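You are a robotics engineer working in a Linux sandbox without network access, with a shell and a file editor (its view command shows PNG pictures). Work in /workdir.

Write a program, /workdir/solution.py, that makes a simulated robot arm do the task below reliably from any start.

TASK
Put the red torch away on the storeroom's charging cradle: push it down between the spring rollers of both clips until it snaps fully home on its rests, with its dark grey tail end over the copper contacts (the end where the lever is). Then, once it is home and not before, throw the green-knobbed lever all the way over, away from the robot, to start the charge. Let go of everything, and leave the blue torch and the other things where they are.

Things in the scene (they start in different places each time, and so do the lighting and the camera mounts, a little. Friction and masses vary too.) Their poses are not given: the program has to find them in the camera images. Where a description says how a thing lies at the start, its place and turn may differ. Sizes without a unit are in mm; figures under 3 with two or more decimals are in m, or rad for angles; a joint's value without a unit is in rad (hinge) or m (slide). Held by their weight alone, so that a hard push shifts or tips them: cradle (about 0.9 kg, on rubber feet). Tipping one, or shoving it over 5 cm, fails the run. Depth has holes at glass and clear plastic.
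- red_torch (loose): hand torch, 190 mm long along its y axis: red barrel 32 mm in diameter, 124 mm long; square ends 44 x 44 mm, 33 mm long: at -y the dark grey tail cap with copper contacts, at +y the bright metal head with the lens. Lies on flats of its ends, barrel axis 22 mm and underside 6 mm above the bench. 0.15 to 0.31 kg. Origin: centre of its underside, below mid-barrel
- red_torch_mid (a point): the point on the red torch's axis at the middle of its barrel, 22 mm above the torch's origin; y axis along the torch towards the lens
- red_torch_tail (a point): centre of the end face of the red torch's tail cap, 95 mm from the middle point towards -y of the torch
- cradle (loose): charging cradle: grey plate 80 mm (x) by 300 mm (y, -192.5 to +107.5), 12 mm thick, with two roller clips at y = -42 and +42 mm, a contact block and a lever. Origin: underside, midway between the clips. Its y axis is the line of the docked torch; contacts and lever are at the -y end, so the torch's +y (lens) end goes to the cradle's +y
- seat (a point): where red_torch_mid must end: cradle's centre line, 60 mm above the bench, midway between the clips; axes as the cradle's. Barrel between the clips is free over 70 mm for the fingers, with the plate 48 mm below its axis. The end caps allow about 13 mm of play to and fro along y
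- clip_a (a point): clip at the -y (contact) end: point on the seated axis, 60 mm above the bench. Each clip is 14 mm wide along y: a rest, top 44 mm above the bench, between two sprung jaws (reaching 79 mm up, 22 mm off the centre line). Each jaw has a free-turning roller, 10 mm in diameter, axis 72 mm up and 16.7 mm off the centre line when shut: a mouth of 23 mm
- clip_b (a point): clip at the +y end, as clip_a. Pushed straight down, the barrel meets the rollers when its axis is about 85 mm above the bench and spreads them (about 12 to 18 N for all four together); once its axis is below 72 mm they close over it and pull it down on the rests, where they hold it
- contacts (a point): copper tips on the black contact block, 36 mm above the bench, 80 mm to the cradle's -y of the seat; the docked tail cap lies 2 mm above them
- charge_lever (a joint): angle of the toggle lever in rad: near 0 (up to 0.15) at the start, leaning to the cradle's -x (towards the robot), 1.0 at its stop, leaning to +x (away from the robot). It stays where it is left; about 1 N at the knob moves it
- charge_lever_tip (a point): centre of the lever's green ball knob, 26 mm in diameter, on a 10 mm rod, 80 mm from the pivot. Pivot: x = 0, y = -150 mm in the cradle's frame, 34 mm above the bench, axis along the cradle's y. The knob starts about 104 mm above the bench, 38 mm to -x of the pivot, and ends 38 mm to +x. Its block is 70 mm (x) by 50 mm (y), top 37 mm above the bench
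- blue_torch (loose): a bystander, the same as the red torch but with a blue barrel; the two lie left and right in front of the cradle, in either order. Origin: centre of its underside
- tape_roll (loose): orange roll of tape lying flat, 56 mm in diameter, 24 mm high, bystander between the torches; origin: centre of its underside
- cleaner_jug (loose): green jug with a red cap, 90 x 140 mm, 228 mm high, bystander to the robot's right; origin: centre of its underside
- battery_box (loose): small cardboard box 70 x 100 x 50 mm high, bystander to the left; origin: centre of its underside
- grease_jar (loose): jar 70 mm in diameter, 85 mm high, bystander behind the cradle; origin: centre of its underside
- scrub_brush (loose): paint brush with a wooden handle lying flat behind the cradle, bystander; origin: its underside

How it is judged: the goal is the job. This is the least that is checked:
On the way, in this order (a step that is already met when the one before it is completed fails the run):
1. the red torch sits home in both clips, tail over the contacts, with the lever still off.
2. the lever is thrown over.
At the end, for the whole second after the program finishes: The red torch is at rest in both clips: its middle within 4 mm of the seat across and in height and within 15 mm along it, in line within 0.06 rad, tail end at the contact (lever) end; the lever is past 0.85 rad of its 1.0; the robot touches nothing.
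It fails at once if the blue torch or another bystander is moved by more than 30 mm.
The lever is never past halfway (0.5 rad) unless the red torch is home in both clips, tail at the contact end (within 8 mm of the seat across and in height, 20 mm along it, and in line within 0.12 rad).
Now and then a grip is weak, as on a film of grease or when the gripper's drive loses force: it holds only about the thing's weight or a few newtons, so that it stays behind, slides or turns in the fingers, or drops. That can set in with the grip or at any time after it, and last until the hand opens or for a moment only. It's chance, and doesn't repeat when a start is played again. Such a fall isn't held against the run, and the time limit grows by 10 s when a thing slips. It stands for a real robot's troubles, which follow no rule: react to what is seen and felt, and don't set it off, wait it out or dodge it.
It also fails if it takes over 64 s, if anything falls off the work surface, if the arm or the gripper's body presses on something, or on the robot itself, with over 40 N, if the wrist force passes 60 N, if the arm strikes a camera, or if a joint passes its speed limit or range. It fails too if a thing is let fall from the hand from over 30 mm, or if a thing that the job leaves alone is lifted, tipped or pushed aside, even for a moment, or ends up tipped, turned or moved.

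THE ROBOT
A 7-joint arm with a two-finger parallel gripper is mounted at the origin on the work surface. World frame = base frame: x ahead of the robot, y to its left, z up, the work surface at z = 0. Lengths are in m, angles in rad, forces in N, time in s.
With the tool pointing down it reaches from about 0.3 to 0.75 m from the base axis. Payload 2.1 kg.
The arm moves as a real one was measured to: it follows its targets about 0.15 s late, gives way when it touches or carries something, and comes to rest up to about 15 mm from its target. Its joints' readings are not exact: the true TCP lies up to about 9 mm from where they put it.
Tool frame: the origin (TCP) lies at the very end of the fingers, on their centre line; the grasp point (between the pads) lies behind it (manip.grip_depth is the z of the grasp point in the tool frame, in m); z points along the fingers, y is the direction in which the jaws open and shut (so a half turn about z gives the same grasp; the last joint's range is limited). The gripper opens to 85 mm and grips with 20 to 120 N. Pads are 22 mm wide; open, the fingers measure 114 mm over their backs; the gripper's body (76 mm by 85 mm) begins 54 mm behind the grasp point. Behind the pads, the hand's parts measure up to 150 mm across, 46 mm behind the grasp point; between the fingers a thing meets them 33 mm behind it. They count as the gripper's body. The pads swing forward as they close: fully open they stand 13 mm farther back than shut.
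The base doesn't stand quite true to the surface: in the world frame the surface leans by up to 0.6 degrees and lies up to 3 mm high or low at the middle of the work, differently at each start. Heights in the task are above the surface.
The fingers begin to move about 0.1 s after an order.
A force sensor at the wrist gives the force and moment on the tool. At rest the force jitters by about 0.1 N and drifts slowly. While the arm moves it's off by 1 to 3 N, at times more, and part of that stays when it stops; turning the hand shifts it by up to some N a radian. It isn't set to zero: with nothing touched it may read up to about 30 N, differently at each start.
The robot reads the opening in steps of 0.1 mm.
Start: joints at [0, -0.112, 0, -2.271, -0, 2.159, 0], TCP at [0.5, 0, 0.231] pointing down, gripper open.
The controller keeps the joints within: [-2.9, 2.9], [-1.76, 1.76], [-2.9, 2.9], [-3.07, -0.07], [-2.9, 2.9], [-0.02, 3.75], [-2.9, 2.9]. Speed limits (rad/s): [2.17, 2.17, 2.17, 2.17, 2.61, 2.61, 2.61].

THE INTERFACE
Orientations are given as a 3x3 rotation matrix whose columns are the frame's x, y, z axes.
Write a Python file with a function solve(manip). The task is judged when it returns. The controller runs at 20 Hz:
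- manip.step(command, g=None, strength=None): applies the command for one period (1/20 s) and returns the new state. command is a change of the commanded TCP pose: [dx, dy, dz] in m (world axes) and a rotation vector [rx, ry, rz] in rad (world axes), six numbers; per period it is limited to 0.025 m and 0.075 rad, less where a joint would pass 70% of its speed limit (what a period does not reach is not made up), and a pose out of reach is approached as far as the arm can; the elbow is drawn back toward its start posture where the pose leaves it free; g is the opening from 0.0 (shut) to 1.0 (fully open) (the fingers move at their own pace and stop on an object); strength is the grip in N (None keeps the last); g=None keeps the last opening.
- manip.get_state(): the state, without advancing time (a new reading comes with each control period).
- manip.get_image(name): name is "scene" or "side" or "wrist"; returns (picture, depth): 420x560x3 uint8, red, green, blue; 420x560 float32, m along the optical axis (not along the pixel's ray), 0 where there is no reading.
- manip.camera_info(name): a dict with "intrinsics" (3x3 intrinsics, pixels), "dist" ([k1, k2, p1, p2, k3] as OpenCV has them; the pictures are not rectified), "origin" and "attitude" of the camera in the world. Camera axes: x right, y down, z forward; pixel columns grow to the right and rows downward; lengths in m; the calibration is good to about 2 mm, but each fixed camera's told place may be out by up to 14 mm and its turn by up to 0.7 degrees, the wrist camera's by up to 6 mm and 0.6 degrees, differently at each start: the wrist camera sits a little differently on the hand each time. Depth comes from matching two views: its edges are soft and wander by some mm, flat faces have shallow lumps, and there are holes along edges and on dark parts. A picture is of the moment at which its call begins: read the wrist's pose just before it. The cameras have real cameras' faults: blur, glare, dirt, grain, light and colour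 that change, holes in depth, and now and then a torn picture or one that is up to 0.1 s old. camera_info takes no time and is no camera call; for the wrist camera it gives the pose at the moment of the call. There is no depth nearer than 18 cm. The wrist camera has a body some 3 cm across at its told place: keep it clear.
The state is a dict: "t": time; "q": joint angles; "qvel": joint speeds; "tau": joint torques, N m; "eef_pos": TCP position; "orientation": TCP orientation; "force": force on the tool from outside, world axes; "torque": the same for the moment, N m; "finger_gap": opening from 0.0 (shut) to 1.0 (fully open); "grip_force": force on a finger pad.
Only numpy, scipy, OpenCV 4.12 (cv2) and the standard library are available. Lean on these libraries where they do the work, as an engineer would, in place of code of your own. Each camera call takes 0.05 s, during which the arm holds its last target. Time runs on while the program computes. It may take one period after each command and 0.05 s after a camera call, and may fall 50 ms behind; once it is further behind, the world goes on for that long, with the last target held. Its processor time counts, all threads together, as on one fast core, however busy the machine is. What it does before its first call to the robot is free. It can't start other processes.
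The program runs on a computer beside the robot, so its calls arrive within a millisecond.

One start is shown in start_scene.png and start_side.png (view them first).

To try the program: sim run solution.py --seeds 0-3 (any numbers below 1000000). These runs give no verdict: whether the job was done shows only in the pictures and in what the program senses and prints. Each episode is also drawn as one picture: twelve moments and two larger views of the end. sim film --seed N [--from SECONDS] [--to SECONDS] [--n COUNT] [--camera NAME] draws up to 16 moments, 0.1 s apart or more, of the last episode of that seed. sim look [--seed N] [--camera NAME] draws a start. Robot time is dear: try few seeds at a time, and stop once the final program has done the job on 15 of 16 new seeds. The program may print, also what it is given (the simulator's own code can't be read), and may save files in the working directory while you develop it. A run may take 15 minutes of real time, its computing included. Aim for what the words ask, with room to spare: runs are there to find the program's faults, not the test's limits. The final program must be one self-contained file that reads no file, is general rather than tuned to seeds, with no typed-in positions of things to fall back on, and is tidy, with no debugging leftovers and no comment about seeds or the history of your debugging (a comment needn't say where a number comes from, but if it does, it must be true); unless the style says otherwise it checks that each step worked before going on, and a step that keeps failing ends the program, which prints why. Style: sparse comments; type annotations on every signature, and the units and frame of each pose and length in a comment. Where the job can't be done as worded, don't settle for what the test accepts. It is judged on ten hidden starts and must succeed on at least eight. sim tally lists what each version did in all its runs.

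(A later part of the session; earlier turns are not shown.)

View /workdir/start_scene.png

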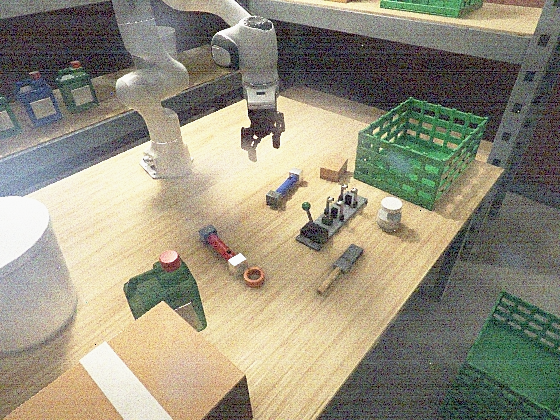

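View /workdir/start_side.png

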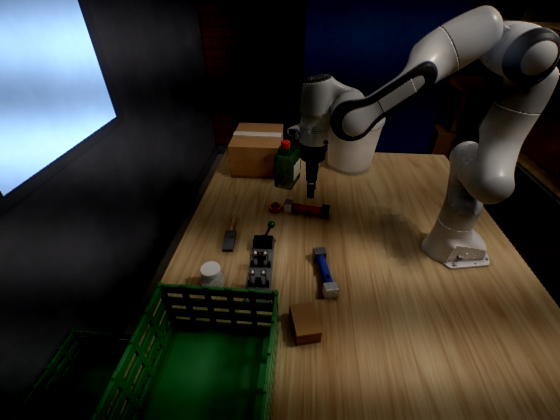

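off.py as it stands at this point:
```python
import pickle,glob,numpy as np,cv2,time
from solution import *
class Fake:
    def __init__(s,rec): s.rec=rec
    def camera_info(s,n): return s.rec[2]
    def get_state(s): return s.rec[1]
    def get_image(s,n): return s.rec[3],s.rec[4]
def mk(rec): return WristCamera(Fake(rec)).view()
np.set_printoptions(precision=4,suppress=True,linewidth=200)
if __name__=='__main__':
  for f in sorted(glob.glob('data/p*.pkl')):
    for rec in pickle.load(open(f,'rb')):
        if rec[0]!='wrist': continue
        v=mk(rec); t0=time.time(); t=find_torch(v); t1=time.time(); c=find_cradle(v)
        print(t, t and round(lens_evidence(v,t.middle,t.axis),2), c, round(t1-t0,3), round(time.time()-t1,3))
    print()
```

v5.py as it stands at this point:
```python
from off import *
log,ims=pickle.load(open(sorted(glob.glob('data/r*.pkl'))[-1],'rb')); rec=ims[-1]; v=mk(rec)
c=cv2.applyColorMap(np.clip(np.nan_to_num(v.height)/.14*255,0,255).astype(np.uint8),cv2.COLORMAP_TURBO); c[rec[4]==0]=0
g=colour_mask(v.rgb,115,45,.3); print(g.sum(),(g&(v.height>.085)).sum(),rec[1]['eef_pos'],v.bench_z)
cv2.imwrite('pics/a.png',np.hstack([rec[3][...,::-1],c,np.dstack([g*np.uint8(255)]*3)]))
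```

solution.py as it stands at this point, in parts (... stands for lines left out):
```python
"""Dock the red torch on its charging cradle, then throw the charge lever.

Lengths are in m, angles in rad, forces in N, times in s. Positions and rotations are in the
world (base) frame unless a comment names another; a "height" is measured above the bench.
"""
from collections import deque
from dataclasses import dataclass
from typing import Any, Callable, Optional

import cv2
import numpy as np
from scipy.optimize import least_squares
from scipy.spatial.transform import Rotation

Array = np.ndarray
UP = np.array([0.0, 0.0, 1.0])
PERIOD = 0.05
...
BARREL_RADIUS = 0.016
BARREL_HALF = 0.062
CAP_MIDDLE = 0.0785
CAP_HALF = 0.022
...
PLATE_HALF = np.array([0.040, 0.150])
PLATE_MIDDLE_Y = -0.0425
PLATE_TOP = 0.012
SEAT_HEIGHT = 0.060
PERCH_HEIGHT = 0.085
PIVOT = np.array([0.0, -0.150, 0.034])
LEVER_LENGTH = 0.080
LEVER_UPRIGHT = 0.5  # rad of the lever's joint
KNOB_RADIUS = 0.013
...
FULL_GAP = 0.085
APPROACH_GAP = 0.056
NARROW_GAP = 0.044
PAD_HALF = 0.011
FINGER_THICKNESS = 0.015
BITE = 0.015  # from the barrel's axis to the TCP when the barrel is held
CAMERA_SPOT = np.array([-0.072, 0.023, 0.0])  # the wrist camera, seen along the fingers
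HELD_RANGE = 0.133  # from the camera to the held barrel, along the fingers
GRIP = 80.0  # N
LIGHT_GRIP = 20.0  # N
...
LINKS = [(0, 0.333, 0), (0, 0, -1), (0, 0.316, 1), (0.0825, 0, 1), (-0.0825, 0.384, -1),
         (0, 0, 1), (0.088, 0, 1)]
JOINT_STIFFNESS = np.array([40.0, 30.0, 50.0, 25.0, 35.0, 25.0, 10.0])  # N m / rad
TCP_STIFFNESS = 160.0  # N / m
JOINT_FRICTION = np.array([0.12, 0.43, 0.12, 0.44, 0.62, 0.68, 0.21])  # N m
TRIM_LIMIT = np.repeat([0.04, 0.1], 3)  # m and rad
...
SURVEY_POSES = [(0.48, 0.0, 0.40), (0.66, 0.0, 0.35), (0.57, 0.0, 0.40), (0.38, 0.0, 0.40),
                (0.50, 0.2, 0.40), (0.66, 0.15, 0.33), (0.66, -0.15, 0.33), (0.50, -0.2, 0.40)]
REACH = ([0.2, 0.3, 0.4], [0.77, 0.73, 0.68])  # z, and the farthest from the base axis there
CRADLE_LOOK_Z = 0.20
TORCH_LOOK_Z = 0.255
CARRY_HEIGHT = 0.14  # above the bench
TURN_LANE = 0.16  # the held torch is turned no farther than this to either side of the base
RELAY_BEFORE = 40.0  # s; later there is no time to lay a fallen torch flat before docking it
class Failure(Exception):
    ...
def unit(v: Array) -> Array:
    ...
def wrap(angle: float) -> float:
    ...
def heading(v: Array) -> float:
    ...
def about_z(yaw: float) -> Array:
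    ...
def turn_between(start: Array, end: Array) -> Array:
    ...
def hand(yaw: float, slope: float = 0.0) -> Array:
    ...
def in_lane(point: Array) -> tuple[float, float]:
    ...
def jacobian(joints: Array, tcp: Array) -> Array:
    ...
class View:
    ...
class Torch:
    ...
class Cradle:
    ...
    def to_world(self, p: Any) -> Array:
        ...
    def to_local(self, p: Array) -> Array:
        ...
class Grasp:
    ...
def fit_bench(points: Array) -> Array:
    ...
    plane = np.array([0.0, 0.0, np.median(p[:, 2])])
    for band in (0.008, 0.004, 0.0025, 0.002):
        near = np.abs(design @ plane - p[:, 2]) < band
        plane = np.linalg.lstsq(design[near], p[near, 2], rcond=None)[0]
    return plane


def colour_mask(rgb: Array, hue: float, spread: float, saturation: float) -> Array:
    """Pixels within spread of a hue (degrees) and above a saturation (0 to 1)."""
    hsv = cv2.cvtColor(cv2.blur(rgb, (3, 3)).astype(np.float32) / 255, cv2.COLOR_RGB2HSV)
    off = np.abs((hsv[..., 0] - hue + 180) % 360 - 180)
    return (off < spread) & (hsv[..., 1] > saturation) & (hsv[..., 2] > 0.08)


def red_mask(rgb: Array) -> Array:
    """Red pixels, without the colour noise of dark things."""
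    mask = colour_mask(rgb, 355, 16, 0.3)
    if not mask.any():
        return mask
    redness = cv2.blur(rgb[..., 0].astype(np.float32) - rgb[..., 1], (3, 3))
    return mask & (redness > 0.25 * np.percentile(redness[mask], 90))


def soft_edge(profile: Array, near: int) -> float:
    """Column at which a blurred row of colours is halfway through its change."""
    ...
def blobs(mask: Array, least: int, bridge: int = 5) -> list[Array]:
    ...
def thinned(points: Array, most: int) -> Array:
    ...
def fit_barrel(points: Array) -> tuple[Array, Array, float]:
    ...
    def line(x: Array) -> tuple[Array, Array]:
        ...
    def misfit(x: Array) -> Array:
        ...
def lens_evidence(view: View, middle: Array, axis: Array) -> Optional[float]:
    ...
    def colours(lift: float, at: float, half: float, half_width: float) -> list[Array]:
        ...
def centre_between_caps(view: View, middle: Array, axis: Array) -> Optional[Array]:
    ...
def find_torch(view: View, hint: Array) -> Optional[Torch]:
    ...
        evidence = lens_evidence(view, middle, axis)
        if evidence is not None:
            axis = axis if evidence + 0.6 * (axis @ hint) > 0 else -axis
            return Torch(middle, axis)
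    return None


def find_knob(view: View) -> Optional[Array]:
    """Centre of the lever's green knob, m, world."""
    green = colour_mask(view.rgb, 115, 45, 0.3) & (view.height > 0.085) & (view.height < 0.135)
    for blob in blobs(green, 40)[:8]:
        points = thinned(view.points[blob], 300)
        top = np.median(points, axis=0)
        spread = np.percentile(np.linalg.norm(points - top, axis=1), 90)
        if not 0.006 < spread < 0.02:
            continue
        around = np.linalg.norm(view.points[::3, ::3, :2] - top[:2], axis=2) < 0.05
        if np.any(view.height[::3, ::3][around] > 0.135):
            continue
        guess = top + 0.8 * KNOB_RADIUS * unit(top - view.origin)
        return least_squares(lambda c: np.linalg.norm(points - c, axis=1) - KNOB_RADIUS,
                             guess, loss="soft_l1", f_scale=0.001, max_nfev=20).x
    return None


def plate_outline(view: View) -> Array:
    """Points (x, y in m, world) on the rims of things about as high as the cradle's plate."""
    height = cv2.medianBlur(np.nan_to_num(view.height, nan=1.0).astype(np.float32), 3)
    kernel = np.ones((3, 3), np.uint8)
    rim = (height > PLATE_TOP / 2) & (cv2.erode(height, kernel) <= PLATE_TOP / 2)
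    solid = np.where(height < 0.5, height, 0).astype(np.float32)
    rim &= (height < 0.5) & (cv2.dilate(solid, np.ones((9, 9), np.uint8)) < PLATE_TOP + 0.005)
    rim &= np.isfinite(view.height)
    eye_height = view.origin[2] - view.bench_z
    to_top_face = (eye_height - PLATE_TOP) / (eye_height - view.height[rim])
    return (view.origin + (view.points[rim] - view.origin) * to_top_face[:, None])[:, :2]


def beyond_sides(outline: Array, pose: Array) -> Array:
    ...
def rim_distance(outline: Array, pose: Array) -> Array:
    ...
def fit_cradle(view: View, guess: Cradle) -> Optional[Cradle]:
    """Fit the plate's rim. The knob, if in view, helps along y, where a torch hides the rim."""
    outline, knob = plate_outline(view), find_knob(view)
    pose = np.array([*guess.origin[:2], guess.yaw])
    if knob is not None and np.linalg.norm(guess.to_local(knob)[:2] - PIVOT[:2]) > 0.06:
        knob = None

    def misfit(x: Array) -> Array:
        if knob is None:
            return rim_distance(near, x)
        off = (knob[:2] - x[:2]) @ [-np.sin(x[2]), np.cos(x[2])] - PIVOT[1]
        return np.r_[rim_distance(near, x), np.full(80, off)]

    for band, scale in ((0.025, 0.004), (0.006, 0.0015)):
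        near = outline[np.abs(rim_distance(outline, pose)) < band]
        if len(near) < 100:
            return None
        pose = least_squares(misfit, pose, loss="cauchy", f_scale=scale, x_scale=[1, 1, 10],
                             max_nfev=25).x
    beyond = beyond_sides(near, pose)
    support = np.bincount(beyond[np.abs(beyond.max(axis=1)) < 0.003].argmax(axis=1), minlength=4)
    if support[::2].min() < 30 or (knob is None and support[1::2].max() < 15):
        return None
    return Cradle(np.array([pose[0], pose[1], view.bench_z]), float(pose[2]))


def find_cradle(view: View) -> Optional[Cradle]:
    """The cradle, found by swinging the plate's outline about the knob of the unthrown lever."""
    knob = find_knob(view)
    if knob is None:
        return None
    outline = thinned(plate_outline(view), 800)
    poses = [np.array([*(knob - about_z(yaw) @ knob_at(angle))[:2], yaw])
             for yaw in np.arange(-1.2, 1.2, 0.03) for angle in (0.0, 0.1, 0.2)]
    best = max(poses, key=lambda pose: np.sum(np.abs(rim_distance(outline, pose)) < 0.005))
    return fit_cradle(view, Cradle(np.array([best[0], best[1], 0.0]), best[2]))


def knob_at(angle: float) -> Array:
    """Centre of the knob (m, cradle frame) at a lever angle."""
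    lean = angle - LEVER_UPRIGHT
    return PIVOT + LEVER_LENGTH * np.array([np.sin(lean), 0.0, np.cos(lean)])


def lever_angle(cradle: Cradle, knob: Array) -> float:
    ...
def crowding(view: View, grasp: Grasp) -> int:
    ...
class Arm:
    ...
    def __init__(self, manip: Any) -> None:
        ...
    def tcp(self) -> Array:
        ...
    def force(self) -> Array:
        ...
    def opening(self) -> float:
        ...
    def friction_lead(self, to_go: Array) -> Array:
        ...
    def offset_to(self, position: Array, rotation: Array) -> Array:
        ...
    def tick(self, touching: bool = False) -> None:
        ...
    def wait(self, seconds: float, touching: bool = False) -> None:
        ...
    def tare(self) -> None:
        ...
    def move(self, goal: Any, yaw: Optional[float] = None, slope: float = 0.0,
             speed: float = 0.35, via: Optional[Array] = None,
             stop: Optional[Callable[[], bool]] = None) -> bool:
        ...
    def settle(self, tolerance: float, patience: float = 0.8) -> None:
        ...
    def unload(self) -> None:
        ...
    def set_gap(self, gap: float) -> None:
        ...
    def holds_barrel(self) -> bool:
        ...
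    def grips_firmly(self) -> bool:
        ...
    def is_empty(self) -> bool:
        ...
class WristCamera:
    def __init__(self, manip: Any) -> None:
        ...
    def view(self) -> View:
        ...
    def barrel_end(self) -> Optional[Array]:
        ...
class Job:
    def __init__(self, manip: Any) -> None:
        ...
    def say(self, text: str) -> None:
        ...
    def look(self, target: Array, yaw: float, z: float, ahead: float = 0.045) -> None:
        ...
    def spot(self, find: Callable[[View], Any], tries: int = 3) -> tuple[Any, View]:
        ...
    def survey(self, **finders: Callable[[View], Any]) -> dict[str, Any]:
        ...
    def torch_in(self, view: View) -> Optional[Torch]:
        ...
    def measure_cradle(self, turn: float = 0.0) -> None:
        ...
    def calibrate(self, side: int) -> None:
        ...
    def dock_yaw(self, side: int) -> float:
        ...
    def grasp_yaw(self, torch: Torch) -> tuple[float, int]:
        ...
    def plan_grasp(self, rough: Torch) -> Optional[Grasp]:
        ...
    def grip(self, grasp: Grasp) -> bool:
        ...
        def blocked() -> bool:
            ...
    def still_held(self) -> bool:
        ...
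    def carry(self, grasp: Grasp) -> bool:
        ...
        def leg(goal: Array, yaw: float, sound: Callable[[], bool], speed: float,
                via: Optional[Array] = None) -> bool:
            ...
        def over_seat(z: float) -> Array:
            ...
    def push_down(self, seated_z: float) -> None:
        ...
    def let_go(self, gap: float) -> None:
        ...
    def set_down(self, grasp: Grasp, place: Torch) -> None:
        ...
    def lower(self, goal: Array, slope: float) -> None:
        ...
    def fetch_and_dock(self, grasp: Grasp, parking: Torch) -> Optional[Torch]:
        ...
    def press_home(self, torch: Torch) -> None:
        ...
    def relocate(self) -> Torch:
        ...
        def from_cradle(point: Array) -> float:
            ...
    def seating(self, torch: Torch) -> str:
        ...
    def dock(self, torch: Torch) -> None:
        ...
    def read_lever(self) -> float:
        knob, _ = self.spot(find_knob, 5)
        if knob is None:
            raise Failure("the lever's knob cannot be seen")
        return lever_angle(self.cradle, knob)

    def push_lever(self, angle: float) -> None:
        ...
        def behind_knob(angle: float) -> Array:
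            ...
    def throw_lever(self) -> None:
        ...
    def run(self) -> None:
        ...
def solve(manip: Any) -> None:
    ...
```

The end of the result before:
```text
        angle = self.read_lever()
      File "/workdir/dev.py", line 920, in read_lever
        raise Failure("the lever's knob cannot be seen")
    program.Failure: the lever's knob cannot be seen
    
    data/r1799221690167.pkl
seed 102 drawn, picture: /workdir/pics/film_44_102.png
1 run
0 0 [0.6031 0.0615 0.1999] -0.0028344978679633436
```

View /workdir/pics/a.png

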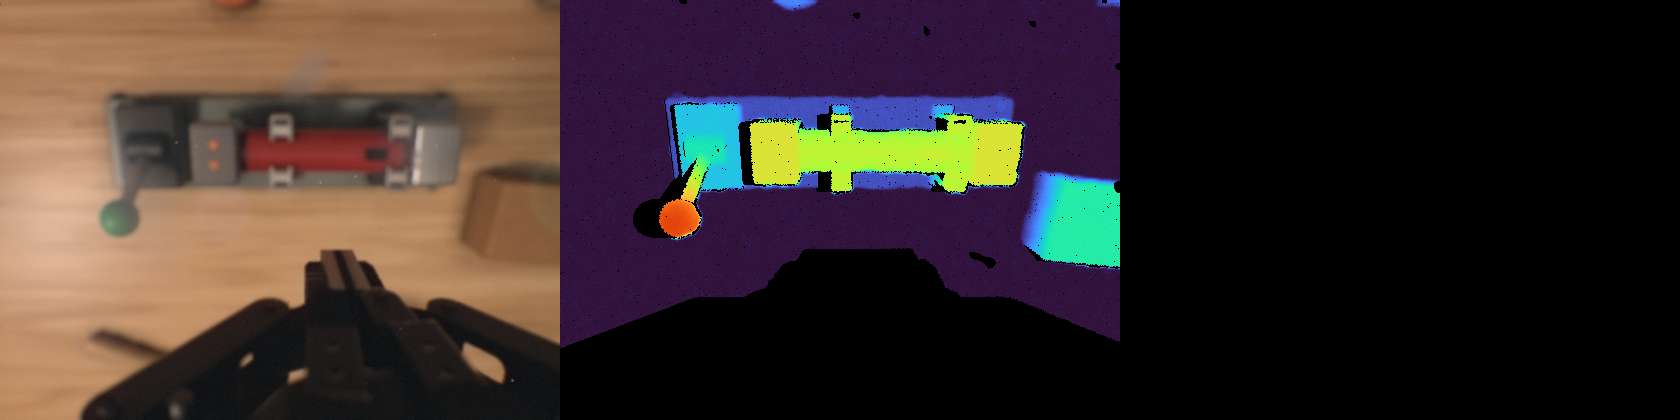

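```bash
cd /workdir; cp solution.py prev.py; python3 - <<'E'
s=open('solution.py').read()
i=s.index("def find_knob"); j=s.index("def plate_outline")
s=s[:i]+'''def find_knob(view: View) -> Optional[Array]:
    """Centre of the lever's knob, m, world: a lone greenish ball, which glare may bleach."""
    greenish = cv2.blur(view.rgb[..., 1].astype(np.float32) - view.rgb[..., 0], (5, 5)) > 0
    for blob in blobs(greenish & (view.height > 0.095) & (view.height < 0.135), 40)[:8]:
        points = thinned(view.points[blob], 300)
        top = np.median(points, axis=0)
        spread = np.percentile(np.linalg.norm(points - top, axis=1), 90)
        if not 0.006 < spread < 0.017:
            continue
        around = np.linalg.norm(view.points[::3, ::3, :2] - top[:2], axis=2) < 0.05
        if np.any(view.height[::3, ::3][around] > 0.135):
            continue
        guess = top + 0.8 * KNOB_RADIUS * unit(top - view.origin)
        fit = least_squares(lambda c: np.linalg.norm(points - c, axis=1) - KNOB_RADIUS,
                            guess, loss="soft_l1", f_scale=0.001, max_nfev=20)
        if np.median(np.abs(fit.fun)) < 0.0015:
            return fit.x
    return None


'''+s[j:]
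i=s.index("def colour_mask"); j=s.index("    if not mask.any()")
s=s[:i]+'''def red_mask(rgb: Array) -> Array:
    """Red pixels, without the colour noise of dark things."""
    hsv = cv2.cvtColor(cv2.blur(rgb, (3, 3)).astype(np.float32) / 255, cv2.COLOR_RGB2HSV)
    hue, saturation, value = cv2.split(hsv)
    mask = ((hue > 339) | (hue < 11)) & (saturation > 0.3) & (value > 0.08)
'''+s[j:]
open('solution.py','w').write(s)
E
cat > v6.py <<'E'
from off import *
import prev
n=0;D=[]
for f in sorted(glob.glob('old/r*.pkl')+glob.glob('data/r*.pkl')):
    log,ims=pickle.load(open(f,'rb'))
    for rec in ims:
        if .3<rec[1]['finger_gap']<.4: continue
        v=mk(rec); a=prev.find_knob(v); b=find_knob(v); n+=1
        if (a is None)!=(b is None) or (a is not None and np.linalg.norm(a-b)>.002): print(f[-10:],round(rec[1]['t'],1),'z %.2f yaw %.1f'%(rec[1]['eef_pos'][2],heading(rec[1]['orientation'][:,0])),a,b)
        elif a is not None: D.append(b-a)
print(n,len(D),np.mean(D,0),np.std(D,0))
c=None
for rec in ims:
    if .3<rec[1]['finger_gap']<.4: continue
    v=mk(rec); c=(fit_cradle(v,c) if c else find_cradle(v)) or c
print(c.to_local(find_torch(v,np.zeros(3)).middle),lever_angle(c,find_knob(v)))
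E
python3 v6.py
```

```text
690167.pkl 34.4 z 0.20 yaw -0.0 None [ 0.6063 -0.0691  0.1016]
690167.pkl 34.5 z 0.20 yaw -0.0 None [ 0.6063 -0.0686  0.1016]
690167.pkl 34.5 z 0.20 yaw -0.0 None [ 0.6062 -0.0689  0.1016]
690167.pkl 34.6 z 0.20 yaw -0.0 None [ 0.6062 -0.0691  0.1017]
690167.pkl 34.8 z 0.20 yaw -0.0 None [ 0.6062 -0.0691  0.1016]
690167.pkl 34.9 z 0.20 yaw -0.0 None [ 0.6064 -0.069   0.1017]
458941.pkl 7.6 z 0.25 yaw -0.2 None [0.5789 0.3792 0.1075]
458941.pkl 17.7 z 0.25 yaw -0.7 [0.578  0.3796 0.0979] None
328238.pkl 5.6 z 0.20 yaw -1.6 None [ 0.5506 -0.1639  0.1125]
328238.pkl 7.6 z 0.26 yaw -0.3 None [0.6941 0.3799 0.1062]
403 312 [ 0. -0.  0.] [0.0002 0.0001 0.0001]
[-0.0003  0.0015  0.0603] 0.9976025907667447
```

```bash
cd /workdir; python3 - <<'E'
s=open('solution.py').read()
def rep(a,b):
    global s
    assert a in s,a
    s=s.replace(a,b)
rep('''def find_knob(view: View) -> Optional[Array]:
    """Centre of the lever's knob, m, world: a lone greenish ball, which glare may bleach."""
''','''def knob_candidates(view: View) -> Iterator[Array]:
    """Centres (m, world) of lone balls at the knob's height; greenish will do, as in glare."""
''')
rep('''            return fit.x
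    return None
''','''            yield fit.x


def find_knob(view: View, cradle: Cradle) -> Optional[Array]:
    """Centre of this cradle's knob, m, world."""
    for knob in knob_candidates(view):
        if np.linalg.norm((cradle.to_local(knob) - PIVOT)[:2]) < 0.06:
            return knob
    return None
''')
rep("Callable, Optional","Callable, Iterator, Optional")
rep("plate_outline(view), find_knob(view)","plate_outline(view), find_knob(view, guess)")
rep('''    if knob is not None and np.linalg.norm(guess.to_local(knob)[:2] - PIVOT[:2]) > 0.06:
        knob = None
''','')
i=s.index("    knob = find_knob(view)\n"); j=s.index("def knob_at")
s=s[:i]+'''    outline = thinned(plate_outline(view), 800)
    for knob in knob_candidates(view):
        poses = [np.array([*(knob - about_z(yaw) @ knob_at(angle))[:2], yaw])
                 for yaw in np.arange(-1.2, 1.2, 0.03) for angle in (0.0, 0.1, 0.2)]
        best = max(poses, key=lambda pose: np.sum(np.abs(rim_distance(outline, pose)) < 0.005))
        cradle = fit_cradle(view, Cradle(np.array([best[0], best[1], 0.0]), best[2]))
        if cradle is not None:
            return cradle
    return None


'''+s[j:]
rep("self.spot(find_knob, 5)","self.spot(lambda view: find_knob(view, self.cradle), 5)")
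open('solution.py','w').write(s)
E
awk 'length>100' solution.py; grep -n "find_knob\|colour_mask\|DBG" solution.py; md5sum solution.py; sim run solution.py --seeds 200-207 | grep -v drawn
```

```text
306:def find_knob(view: View, cradle: Cradle) -> Optional[Array]:
343:    outline, knob = plate_outline(view), find_knob(view, guess)
921:        knob, _ = self.spot(lambda view: find_knob(view, self.cradle), 5)
bf925036983bc233aa03872fc8f8421a  solution.py
seed 200: ran (42.09 s, 0.49 s of it while the program computed)
  peaks (forces smoothed over 0.04 s; joint_speed as a share of its limit): {'wrist_N': 13.08, 'joint_speed': 0.64}
  printed:
      5.8 s  cradle found; wrist camera out by [ 0.3 -1.9] mm
     11.7 s  the grip gave way at the lift
     32.5 s  the torch is home
     40.4 s  the lever is at 0.99 rad
     40.4 s  done: the torch lies -0.2 mm across, -4.5 along and 0.3 above its seat
seed 201: ran (32.24 s, 0.54 s of it while the program computed)
  peaks (forces smoothed over 0.04 s; joint_speed as a share of its limit): {'wrist_N': 21.43, 'joint_speed': 0.5}
  printed:
      5.8 s  cradle found; wrist camera out by [-1.  -0.9] mm
     22.6 s  the torch is home
     30.8 s  the lever is at 1.00 rad
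     30.8 s  done: the torch lies -0.4 mm across, -0.1 along and 0.2 above its seat
seed 202: ran (36.33 s, 0.43 s of it while the program computed)
  peaks (forces smoothed over 0.04 s; joint_speed as a share of its limit): {'wrist_N': 14.7, 'joint_speed': 0.51}
  printed:
      8.0 s  cradle found; wrist camera out by [-3.8 -2.7] mm
     27.0 s  the torch is home
     34.9 s  the lever is at 0.99 rad
     34.9 s  done: the torch lies -0.3 mm across, -2.3 along and 0.2 above its seat
seed 203: ran (32.9 s, 0.4 s of it while the program computed)
  peaks (forces smoothed over 0.04 s; joint_speed as a share of its limit): {'wrist_N': 15.6, 'joint_speed': 0.49}
  printed:
      5.9 s  cradle found; wrist camera out by [-1.9  0.7] mm
     23.6 s  the torch is home
     31.4 s  the lever is at 1.00 rad
     31.4 s  done: the torch lies -0.4 mm across, -1.9 along and -0.1 above its seat
seed 204: ran (33.33 s, 0.28 s of it while the program computed)
  peaks (forces smoothed over 0.04 s; joint_speed as a share of its limit): {'wrist_N': 16.42, 'joint_speed': 0.52}
  printed:
      6.9 s  cradle found; wrist camera out by [-2.  -1.6] mm
     23.9 s  the torch is home
     31.9 s  the lever is at 1.00 rad
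     31.9 s  done: the torch lies -0.5 mm across, -4.5 along and 0.5 above its seat
seed 205: ran (35.14 s, 0.09 s of it while the program computed)
  peaks (forces smoothed over 0.04 s; joint_speed as a share of its limit): {'wrist_N': 14.17, 'joint_speed': 0.52}
  printed:
      6.8 s  cradle found; wrist camera out by [ 3.7 -2.9] mm
     25.8 s  the torch is home
     33.7 s  the lever is at 1.00 rad
     33.7 s  done: the torch lies -0.0 mm across, -6.1 along and 0.1 above its seat
seed 206: ran (34.39 s, 0.44 s of it while the program computed)
  peaks (forces smoothed over 0.04 s; joint_speed as a share of its limit): {'wrist_N': 13.63, 'joint_speed': 0.66}
  printed:
      5.9 s  cradle found; wrist camera out by [ 1.8 -0.5] mm
     25.3 s  the torch is home
     32.9 s  the lever is at 1.01 rad
     32.9 s  done: the torch lies -0.1 mm across, -5.1 along and 0.6 above its seat
seed 207: ran (33.06 s, 0.66 s of it while the program computed)
  peaks (forces smoothed over 0.04 s; joint_speed as a share of its limit): {'wrist_N': 23.22, 'joint_speed': 0.49}
  printed:
      6.1 s  cradle found; wrist camera out by [ 4.8 -3.6] mm
     23.9 s  the torch is home
     31.6 s  the lever is at 0.99 rad
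     31.6 s  done: the torch lies -0.5 mm across, -6.3 along and 0.2 above its seat
8 run
```

```bash
cd /workdir; sim run solution.py --seeds 208-215 | grep -v drawn; python3 - <<'E'
import cv2,glob,numpy as np
F=[sorted(glob.glob(f'pics/film_*_{s}.png'))[-1] for s in range(200,216)]; I=[cv2.imread(f) for f in F]
W=[cv2.resize(i[675:,:600],(400,300)) for i in I]
cv2.imwrite('pics/a.png',np.vstack([np.hstack(W[k:k+4]) for k in range(0,16,4)]))
P=[np.hstack([cv2.resize(x[55:190,70:240],None,fx=1.4,fy=1.4,interpolation=cv2.INTER_CUBIC) for x in (i[:225,:300],i[450:675,900:])]) for i in I]
cv2.imwrite('pics/b.png',np.vstack([np.hstack(P[k:k+4]) for k in range(0,16,4)]))
E
sim tally | tail -25
```

View /workdir/pics/a.png

View /workdir/pics/b.png

```text
seed 208: ran (32.84 s, 0.39 s of it while the program computed)
  peaks (forces smoothed over 0.04 s; joint_speed as a share of its limit): {'wrist_N': 19.05, 'joint_speed': 0.56}
  printed:
      5.8 s  cradle found; wrist camera out by [1.  2.7] mm
     23.6 s  the torch is home
     31.4 s  the lever is at 1.00 rad
     31.4 s  done: the torch lies -0.3 mm across, -5.3 along and 0.4 above its seat
seed 209: ran (56.3 s, 0.55 s of it while the program computed)
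  peaks (forces smoothed over 0.04 s; joint_speed as a share of its limit): {'wrist_N': 16.91, 'joint_speed': 0.51}
  printed:
      6.4 s  cradle found; wrist camera out by [ 0.3 -1.3] mm
     13.1 s  the torch is slipping in the fingers: setting it down
     23.4 s  the torch is slipping in the fingers: setting it down
     47.2 s  the torch is home
     54.9 s  the lever is at 1.00 rad
     54.9 s  done: the torch lies -0.1 mm across, -0.9 along and 0.1 above its seat
seed 210: ran (34.31 s, 0.31 s of it while the program computed)
  peaks (forces smoothed over 0.04 s; joint_speed as a share of its limit): {'wrist_N': 13.89, 'joint_speed': 0.51}
  printed:
      5.6 s  cradle found; wrist camera out by [-4.5  3.3] mm
     25.1 s  the torch is home
     32.9 s  the lever is at 1.00 rad
     32.9 s  done: the torch lies -0.1 mm across, -2.1 along and 0.4 above its seat
seed 211: ran (45.01 s, 0.46 s of it while the program computed)
  peaks (forces smoothed over 0.04 s; joint_speed as a share of its limit): {'wrist_N': 14.93, 'joint_speed': 0.51}
  printed:
      5.9 s  cradle found; wrist camera out by [ 1.  -0.8] mm
     13.8 s  the torch is slipping in the fingers: setting it down
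     35.8 s  the torch is home
     43.6 s  the lever is at 1.00 rad
     43.6 s  done: the torch lies -0.6 mm across, -4.6 along and 0.1 above its seat
seed 212: ran (33.25 s)
  peaks (forces smoothed over 0.04 s; joint_speed as a share of its limit): {'wrist_N': 14.43, 'joint_speed': 0.6}
  printed:
      5.5 s  cradle found; wrist camera out by [-6.8 -3. ] mm
     23.9 s  the torch is home
     31.8 s  the lever is at 1.01 rad
     31.8 s  done: the torch lies -0.0 mm across, -9.2 along and 0.2 above its seat
seed 213: ran (59.25 s)
  peaks (forces smoothed over 0.04 s; joint_speed as a share of its limit): {'wrist_N': 14.07, 'joint_speed': 0.53}
  printed:
     10.5 s  cradle found; wrist camera out by [-1.9  0.6] mm
     16.8 s  the grip gave way at the lift
     29.2 s  the torch dropped out of the fingers
     49.7 s  the torch is home
     57.8 s  the lever is at 0.99 rad
     57.8 s  done: the torch lies -0.1 mm across, -1.4 along and 0.3 above its seat
seed 214: ran (30.4 s)
  peaks (forces smoothed over 0.04 s; joint_speed as a share of its limit): {'wrist_N': 14.74, 'joint_speed': 0.51}
  printed:
      5.5 s  cradle found; wrist camera out by [0.8 1.5] mm
     21.6 s  the torch is home
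     28.9 s  the lever is at 1.00 rad
     28.9 s  done: the torch lies -0.2 mm across, 1.6 along and 0.2 above its seat
seed 215: ran (33.6 s)
  peaks (forces smoothed over 0.04 s; joint_speed as a share of its limit): {'wrist_N': 13.44, 'joint_speed': 0.51}
  printed:
      5.5 s  cradle found; wrist camera out by [ 0.2 -0.1] mm
     24.6 s  the torch is home
     32.1 s  the lever is at 0.99 rad
     32.1 s  done: the torch lies -0.7 mm across, -0.4 along and -0.2 above its seat
8 run
versions 1-1: 4 runs
version 2, dev.py: 2 runs, on seeds 0-1; peak wrist force 31 N, highest fall 0 mm, largest shift of a thing to be left alone 0 mm
version 3, probe2.py: 1 runs, on seeds 2; peak wrist force 2 N, highest fall 0 mm, largest shift of a thing to be left alone 0 mm
version 4, dev.py: 4 runs, on seeds 2-5; peak wrist force 9 N, highest fall 1 mm, largest shift of a thing to be left alone 0 mm
version 5, dev.py: 4 runs, on seeds 2-5; peak wrist force 31 N, highest fall 0 mm, largest shift of a thing to be left alone 0 mm
version 6, dev.py: 4 runs, on seeds 6-9; peak wrist force 33 N, highest fall 0 mm, largest shift of a thing to be left alone 0 mm
version 7, dev.py: 4 runs, on seeds 10-13; peak wrist force 21 N, highest fall 0 mm, largest shift of a thing to be left alone 0 mm
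version 8, dev.py: 4 runs, on seeds 14-17; peak wrist force 21 N, highest fall 91 mm, largest shift of a thing to be left alone 1 mm
version 9, dev.py: 4 runs, on seeds 18-21; peak wrist force 14 N, highest fall 56 mm, largest shift of a thing to be left alone 0 mm
version 10, dev.py: 4 runs, on seeds 14-17; peak wrist force 21 N, highest fall 97 mm, largest shift of a thing to be left alone 8 mm
version 11, solution.py: 8 runs, on seeds 100-107; peak wrist force 15 N, highest fall 0 mm, largest shift of a thing to be left alone 0 mm
version 12, dev.py: 1 runs, on seeds 102; peak wrist force 15 N, highest fall 0 mm, largest shift of a thing to be left alone 0 mm
version 13, solution.py as it stands: 16 runs, on seeds 200-215; peak wrist force 23 N, highest fall 93 mm, largest shift of a thing to be left alone 0 mm
```

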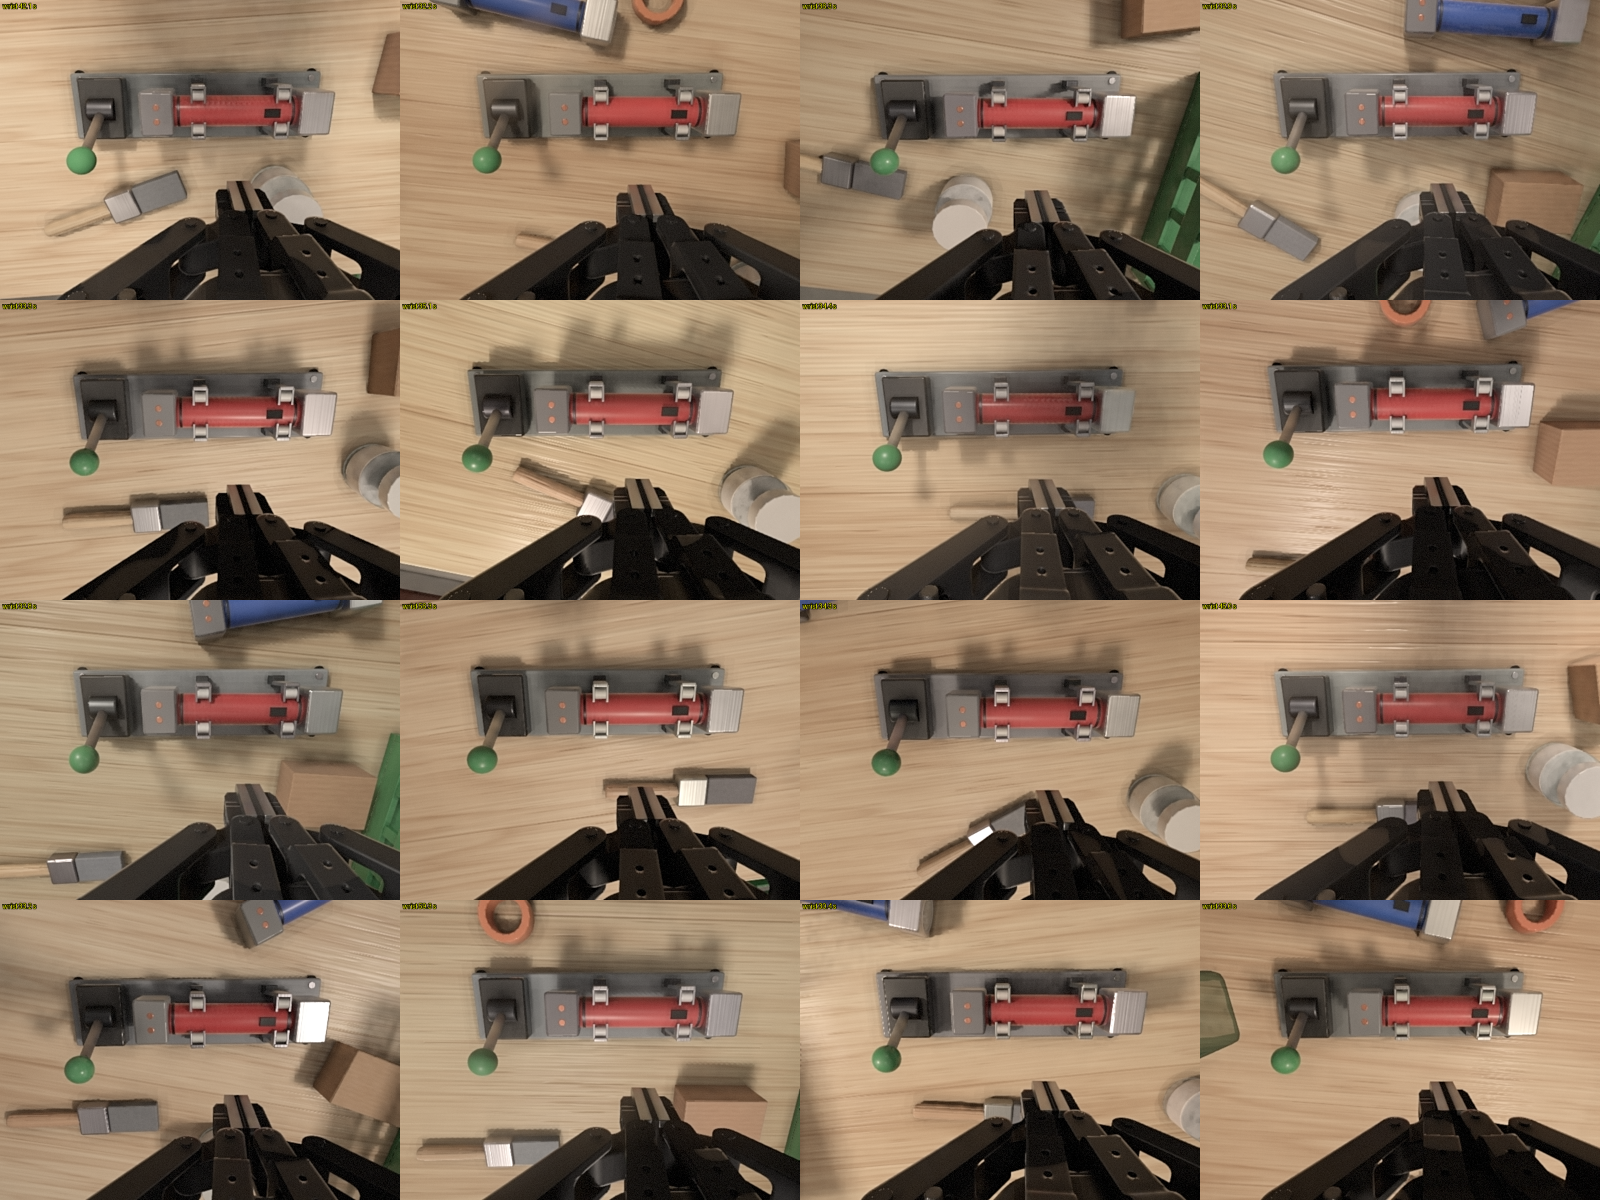

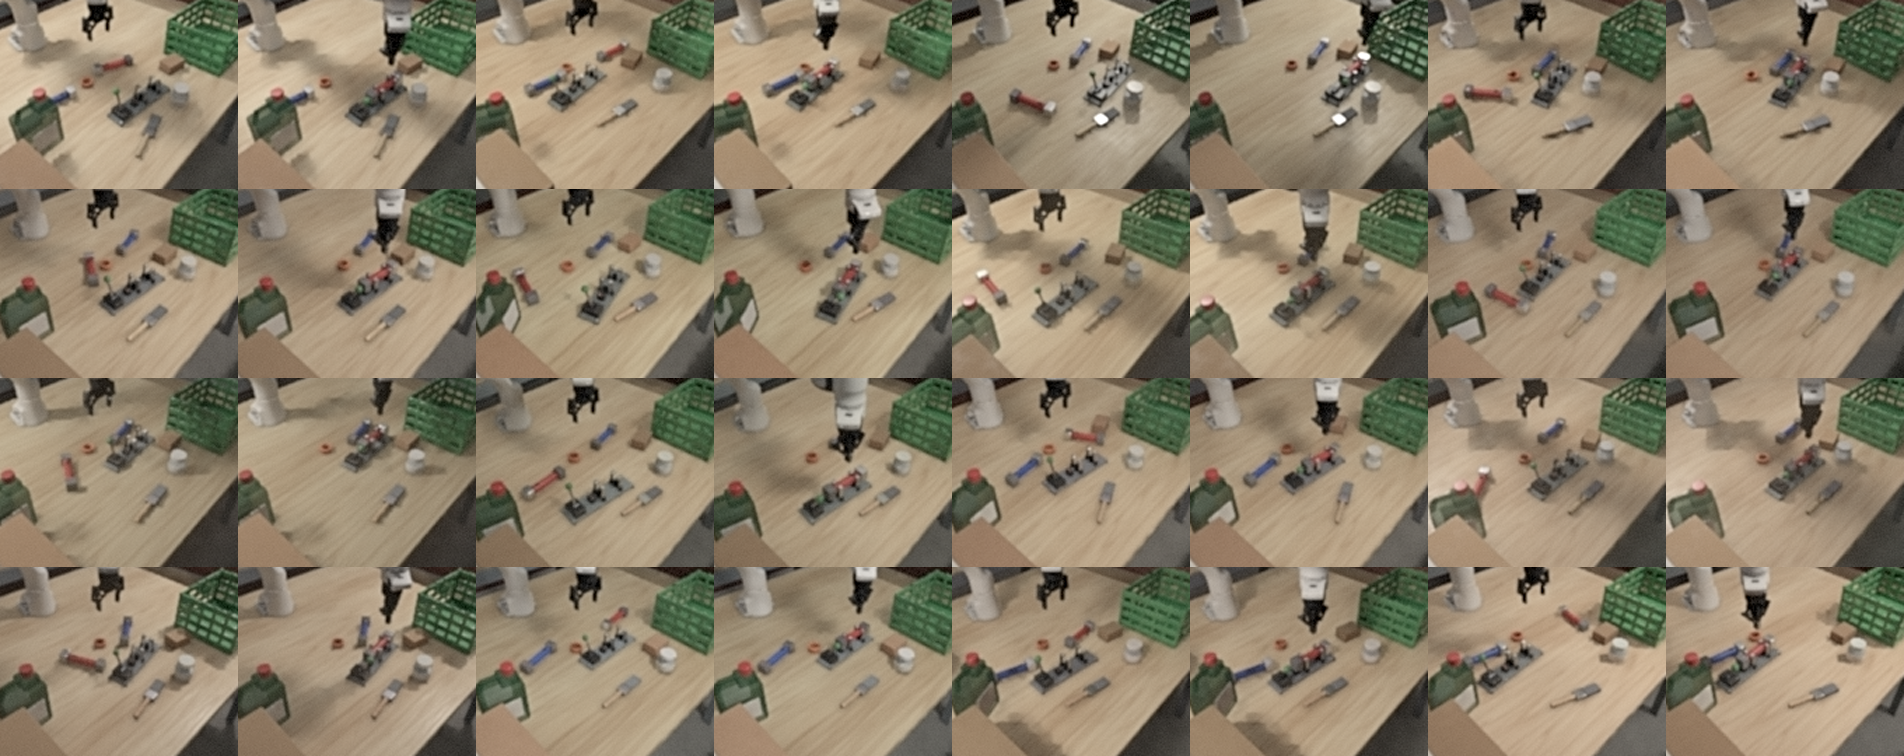

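```bash
cd /workdir; sim film --seed 213 --from 26.5 --to 30 --n 12 --camera wrist; sim film --seed 209 --from 12 --to 29 --n 16 --camera scene; sim film --seed 211 --from 13 --to 19.5 --n 12 --camera wrist; md5sum solution.py
```

```text
picture: /workdir/pics/part_1_213.png
picture: /workdir/pics/part_2_209.png
picture: /workdir/pics/part_3_211.png
bf925036983bc233aa03872fc8f8421a  solution.py
```

View /workdir/pics/part_1_213.png

View /workdir/pics/part_2_209.png

View /workdir/pics/part_3_211.png

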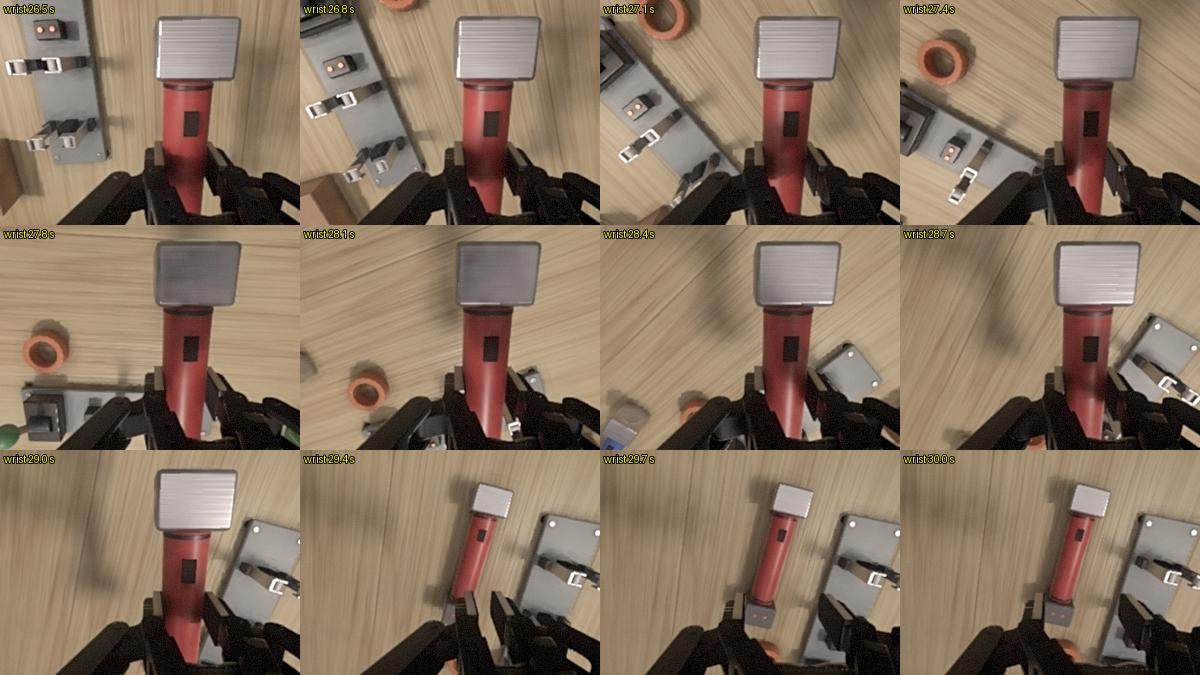

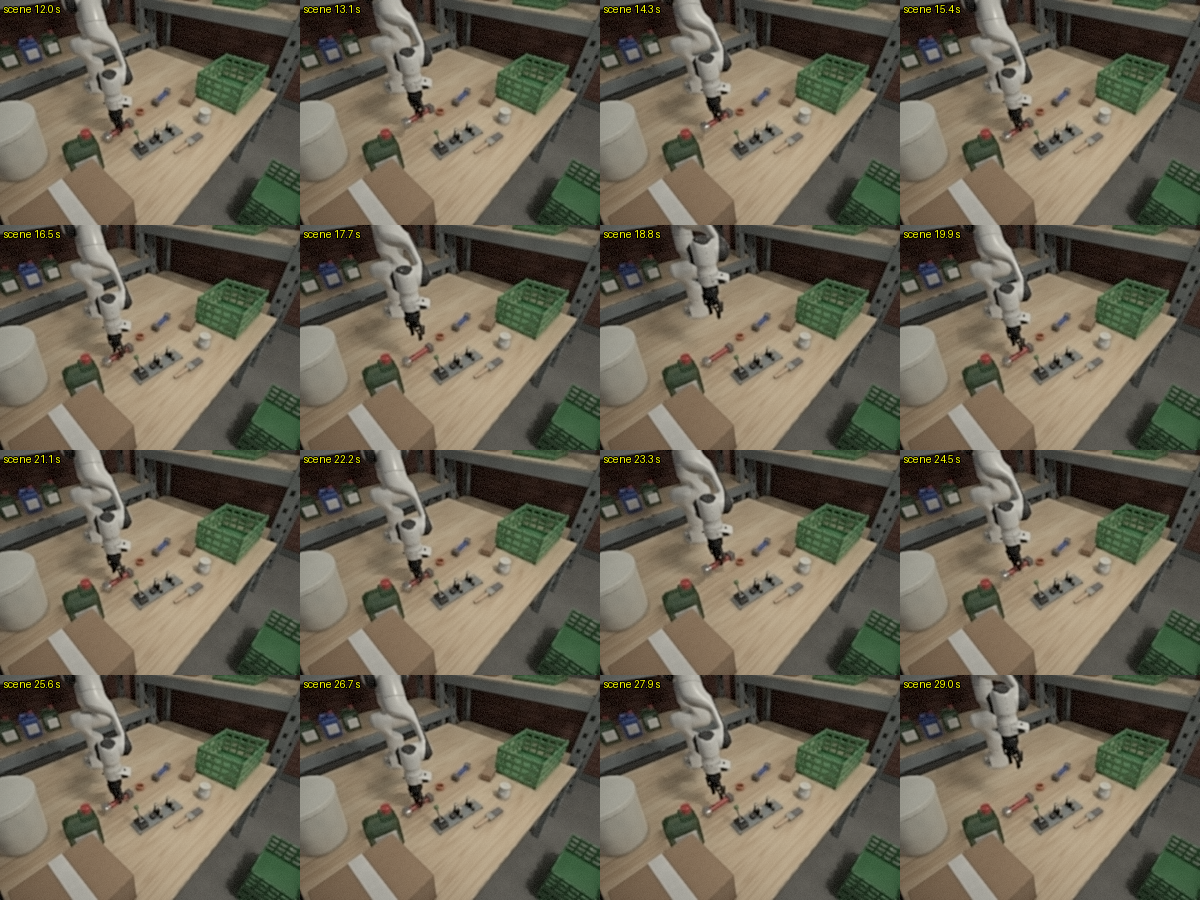

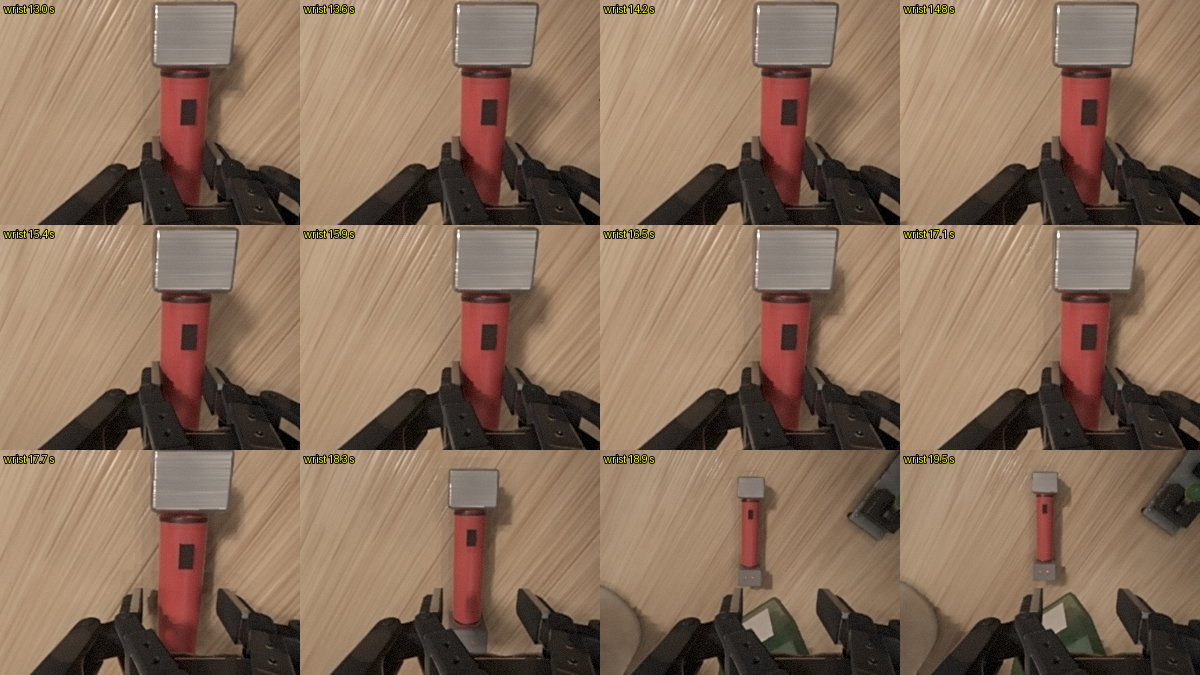

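```bash
cd /workdir; python3 - <<'E'
import pickle,glob,numpy as np
M=[]
for f in sorted(glob.glob('old/r*.pkl')+glob.glob('data/r*.pkl')):
    log,_=pickle.load(open(f,'rb')); seg=[]
    for l in log:
        s=l[0]; held=l[5]==0 and .33<s['finger_gap']<.38
        if held and (seg or s['grip_force']>70): seg.append(s['grip_force'])
        elif seg:
            if len(seg)>100: M.append(round(min(seg)))
            seg=[]
print(len(M),sorted(M))
E
rm -f claim* prev.py
```

```text
32 [5, 30, 30, 59, 79, 79, 79, 79, 79, 79, 79, 79, 79, 79, 79, 79, 79, 79, 79, 79, 79, 79, 79, 79, 79, 79, 79, 79, 79, 79, 79, 79]
```

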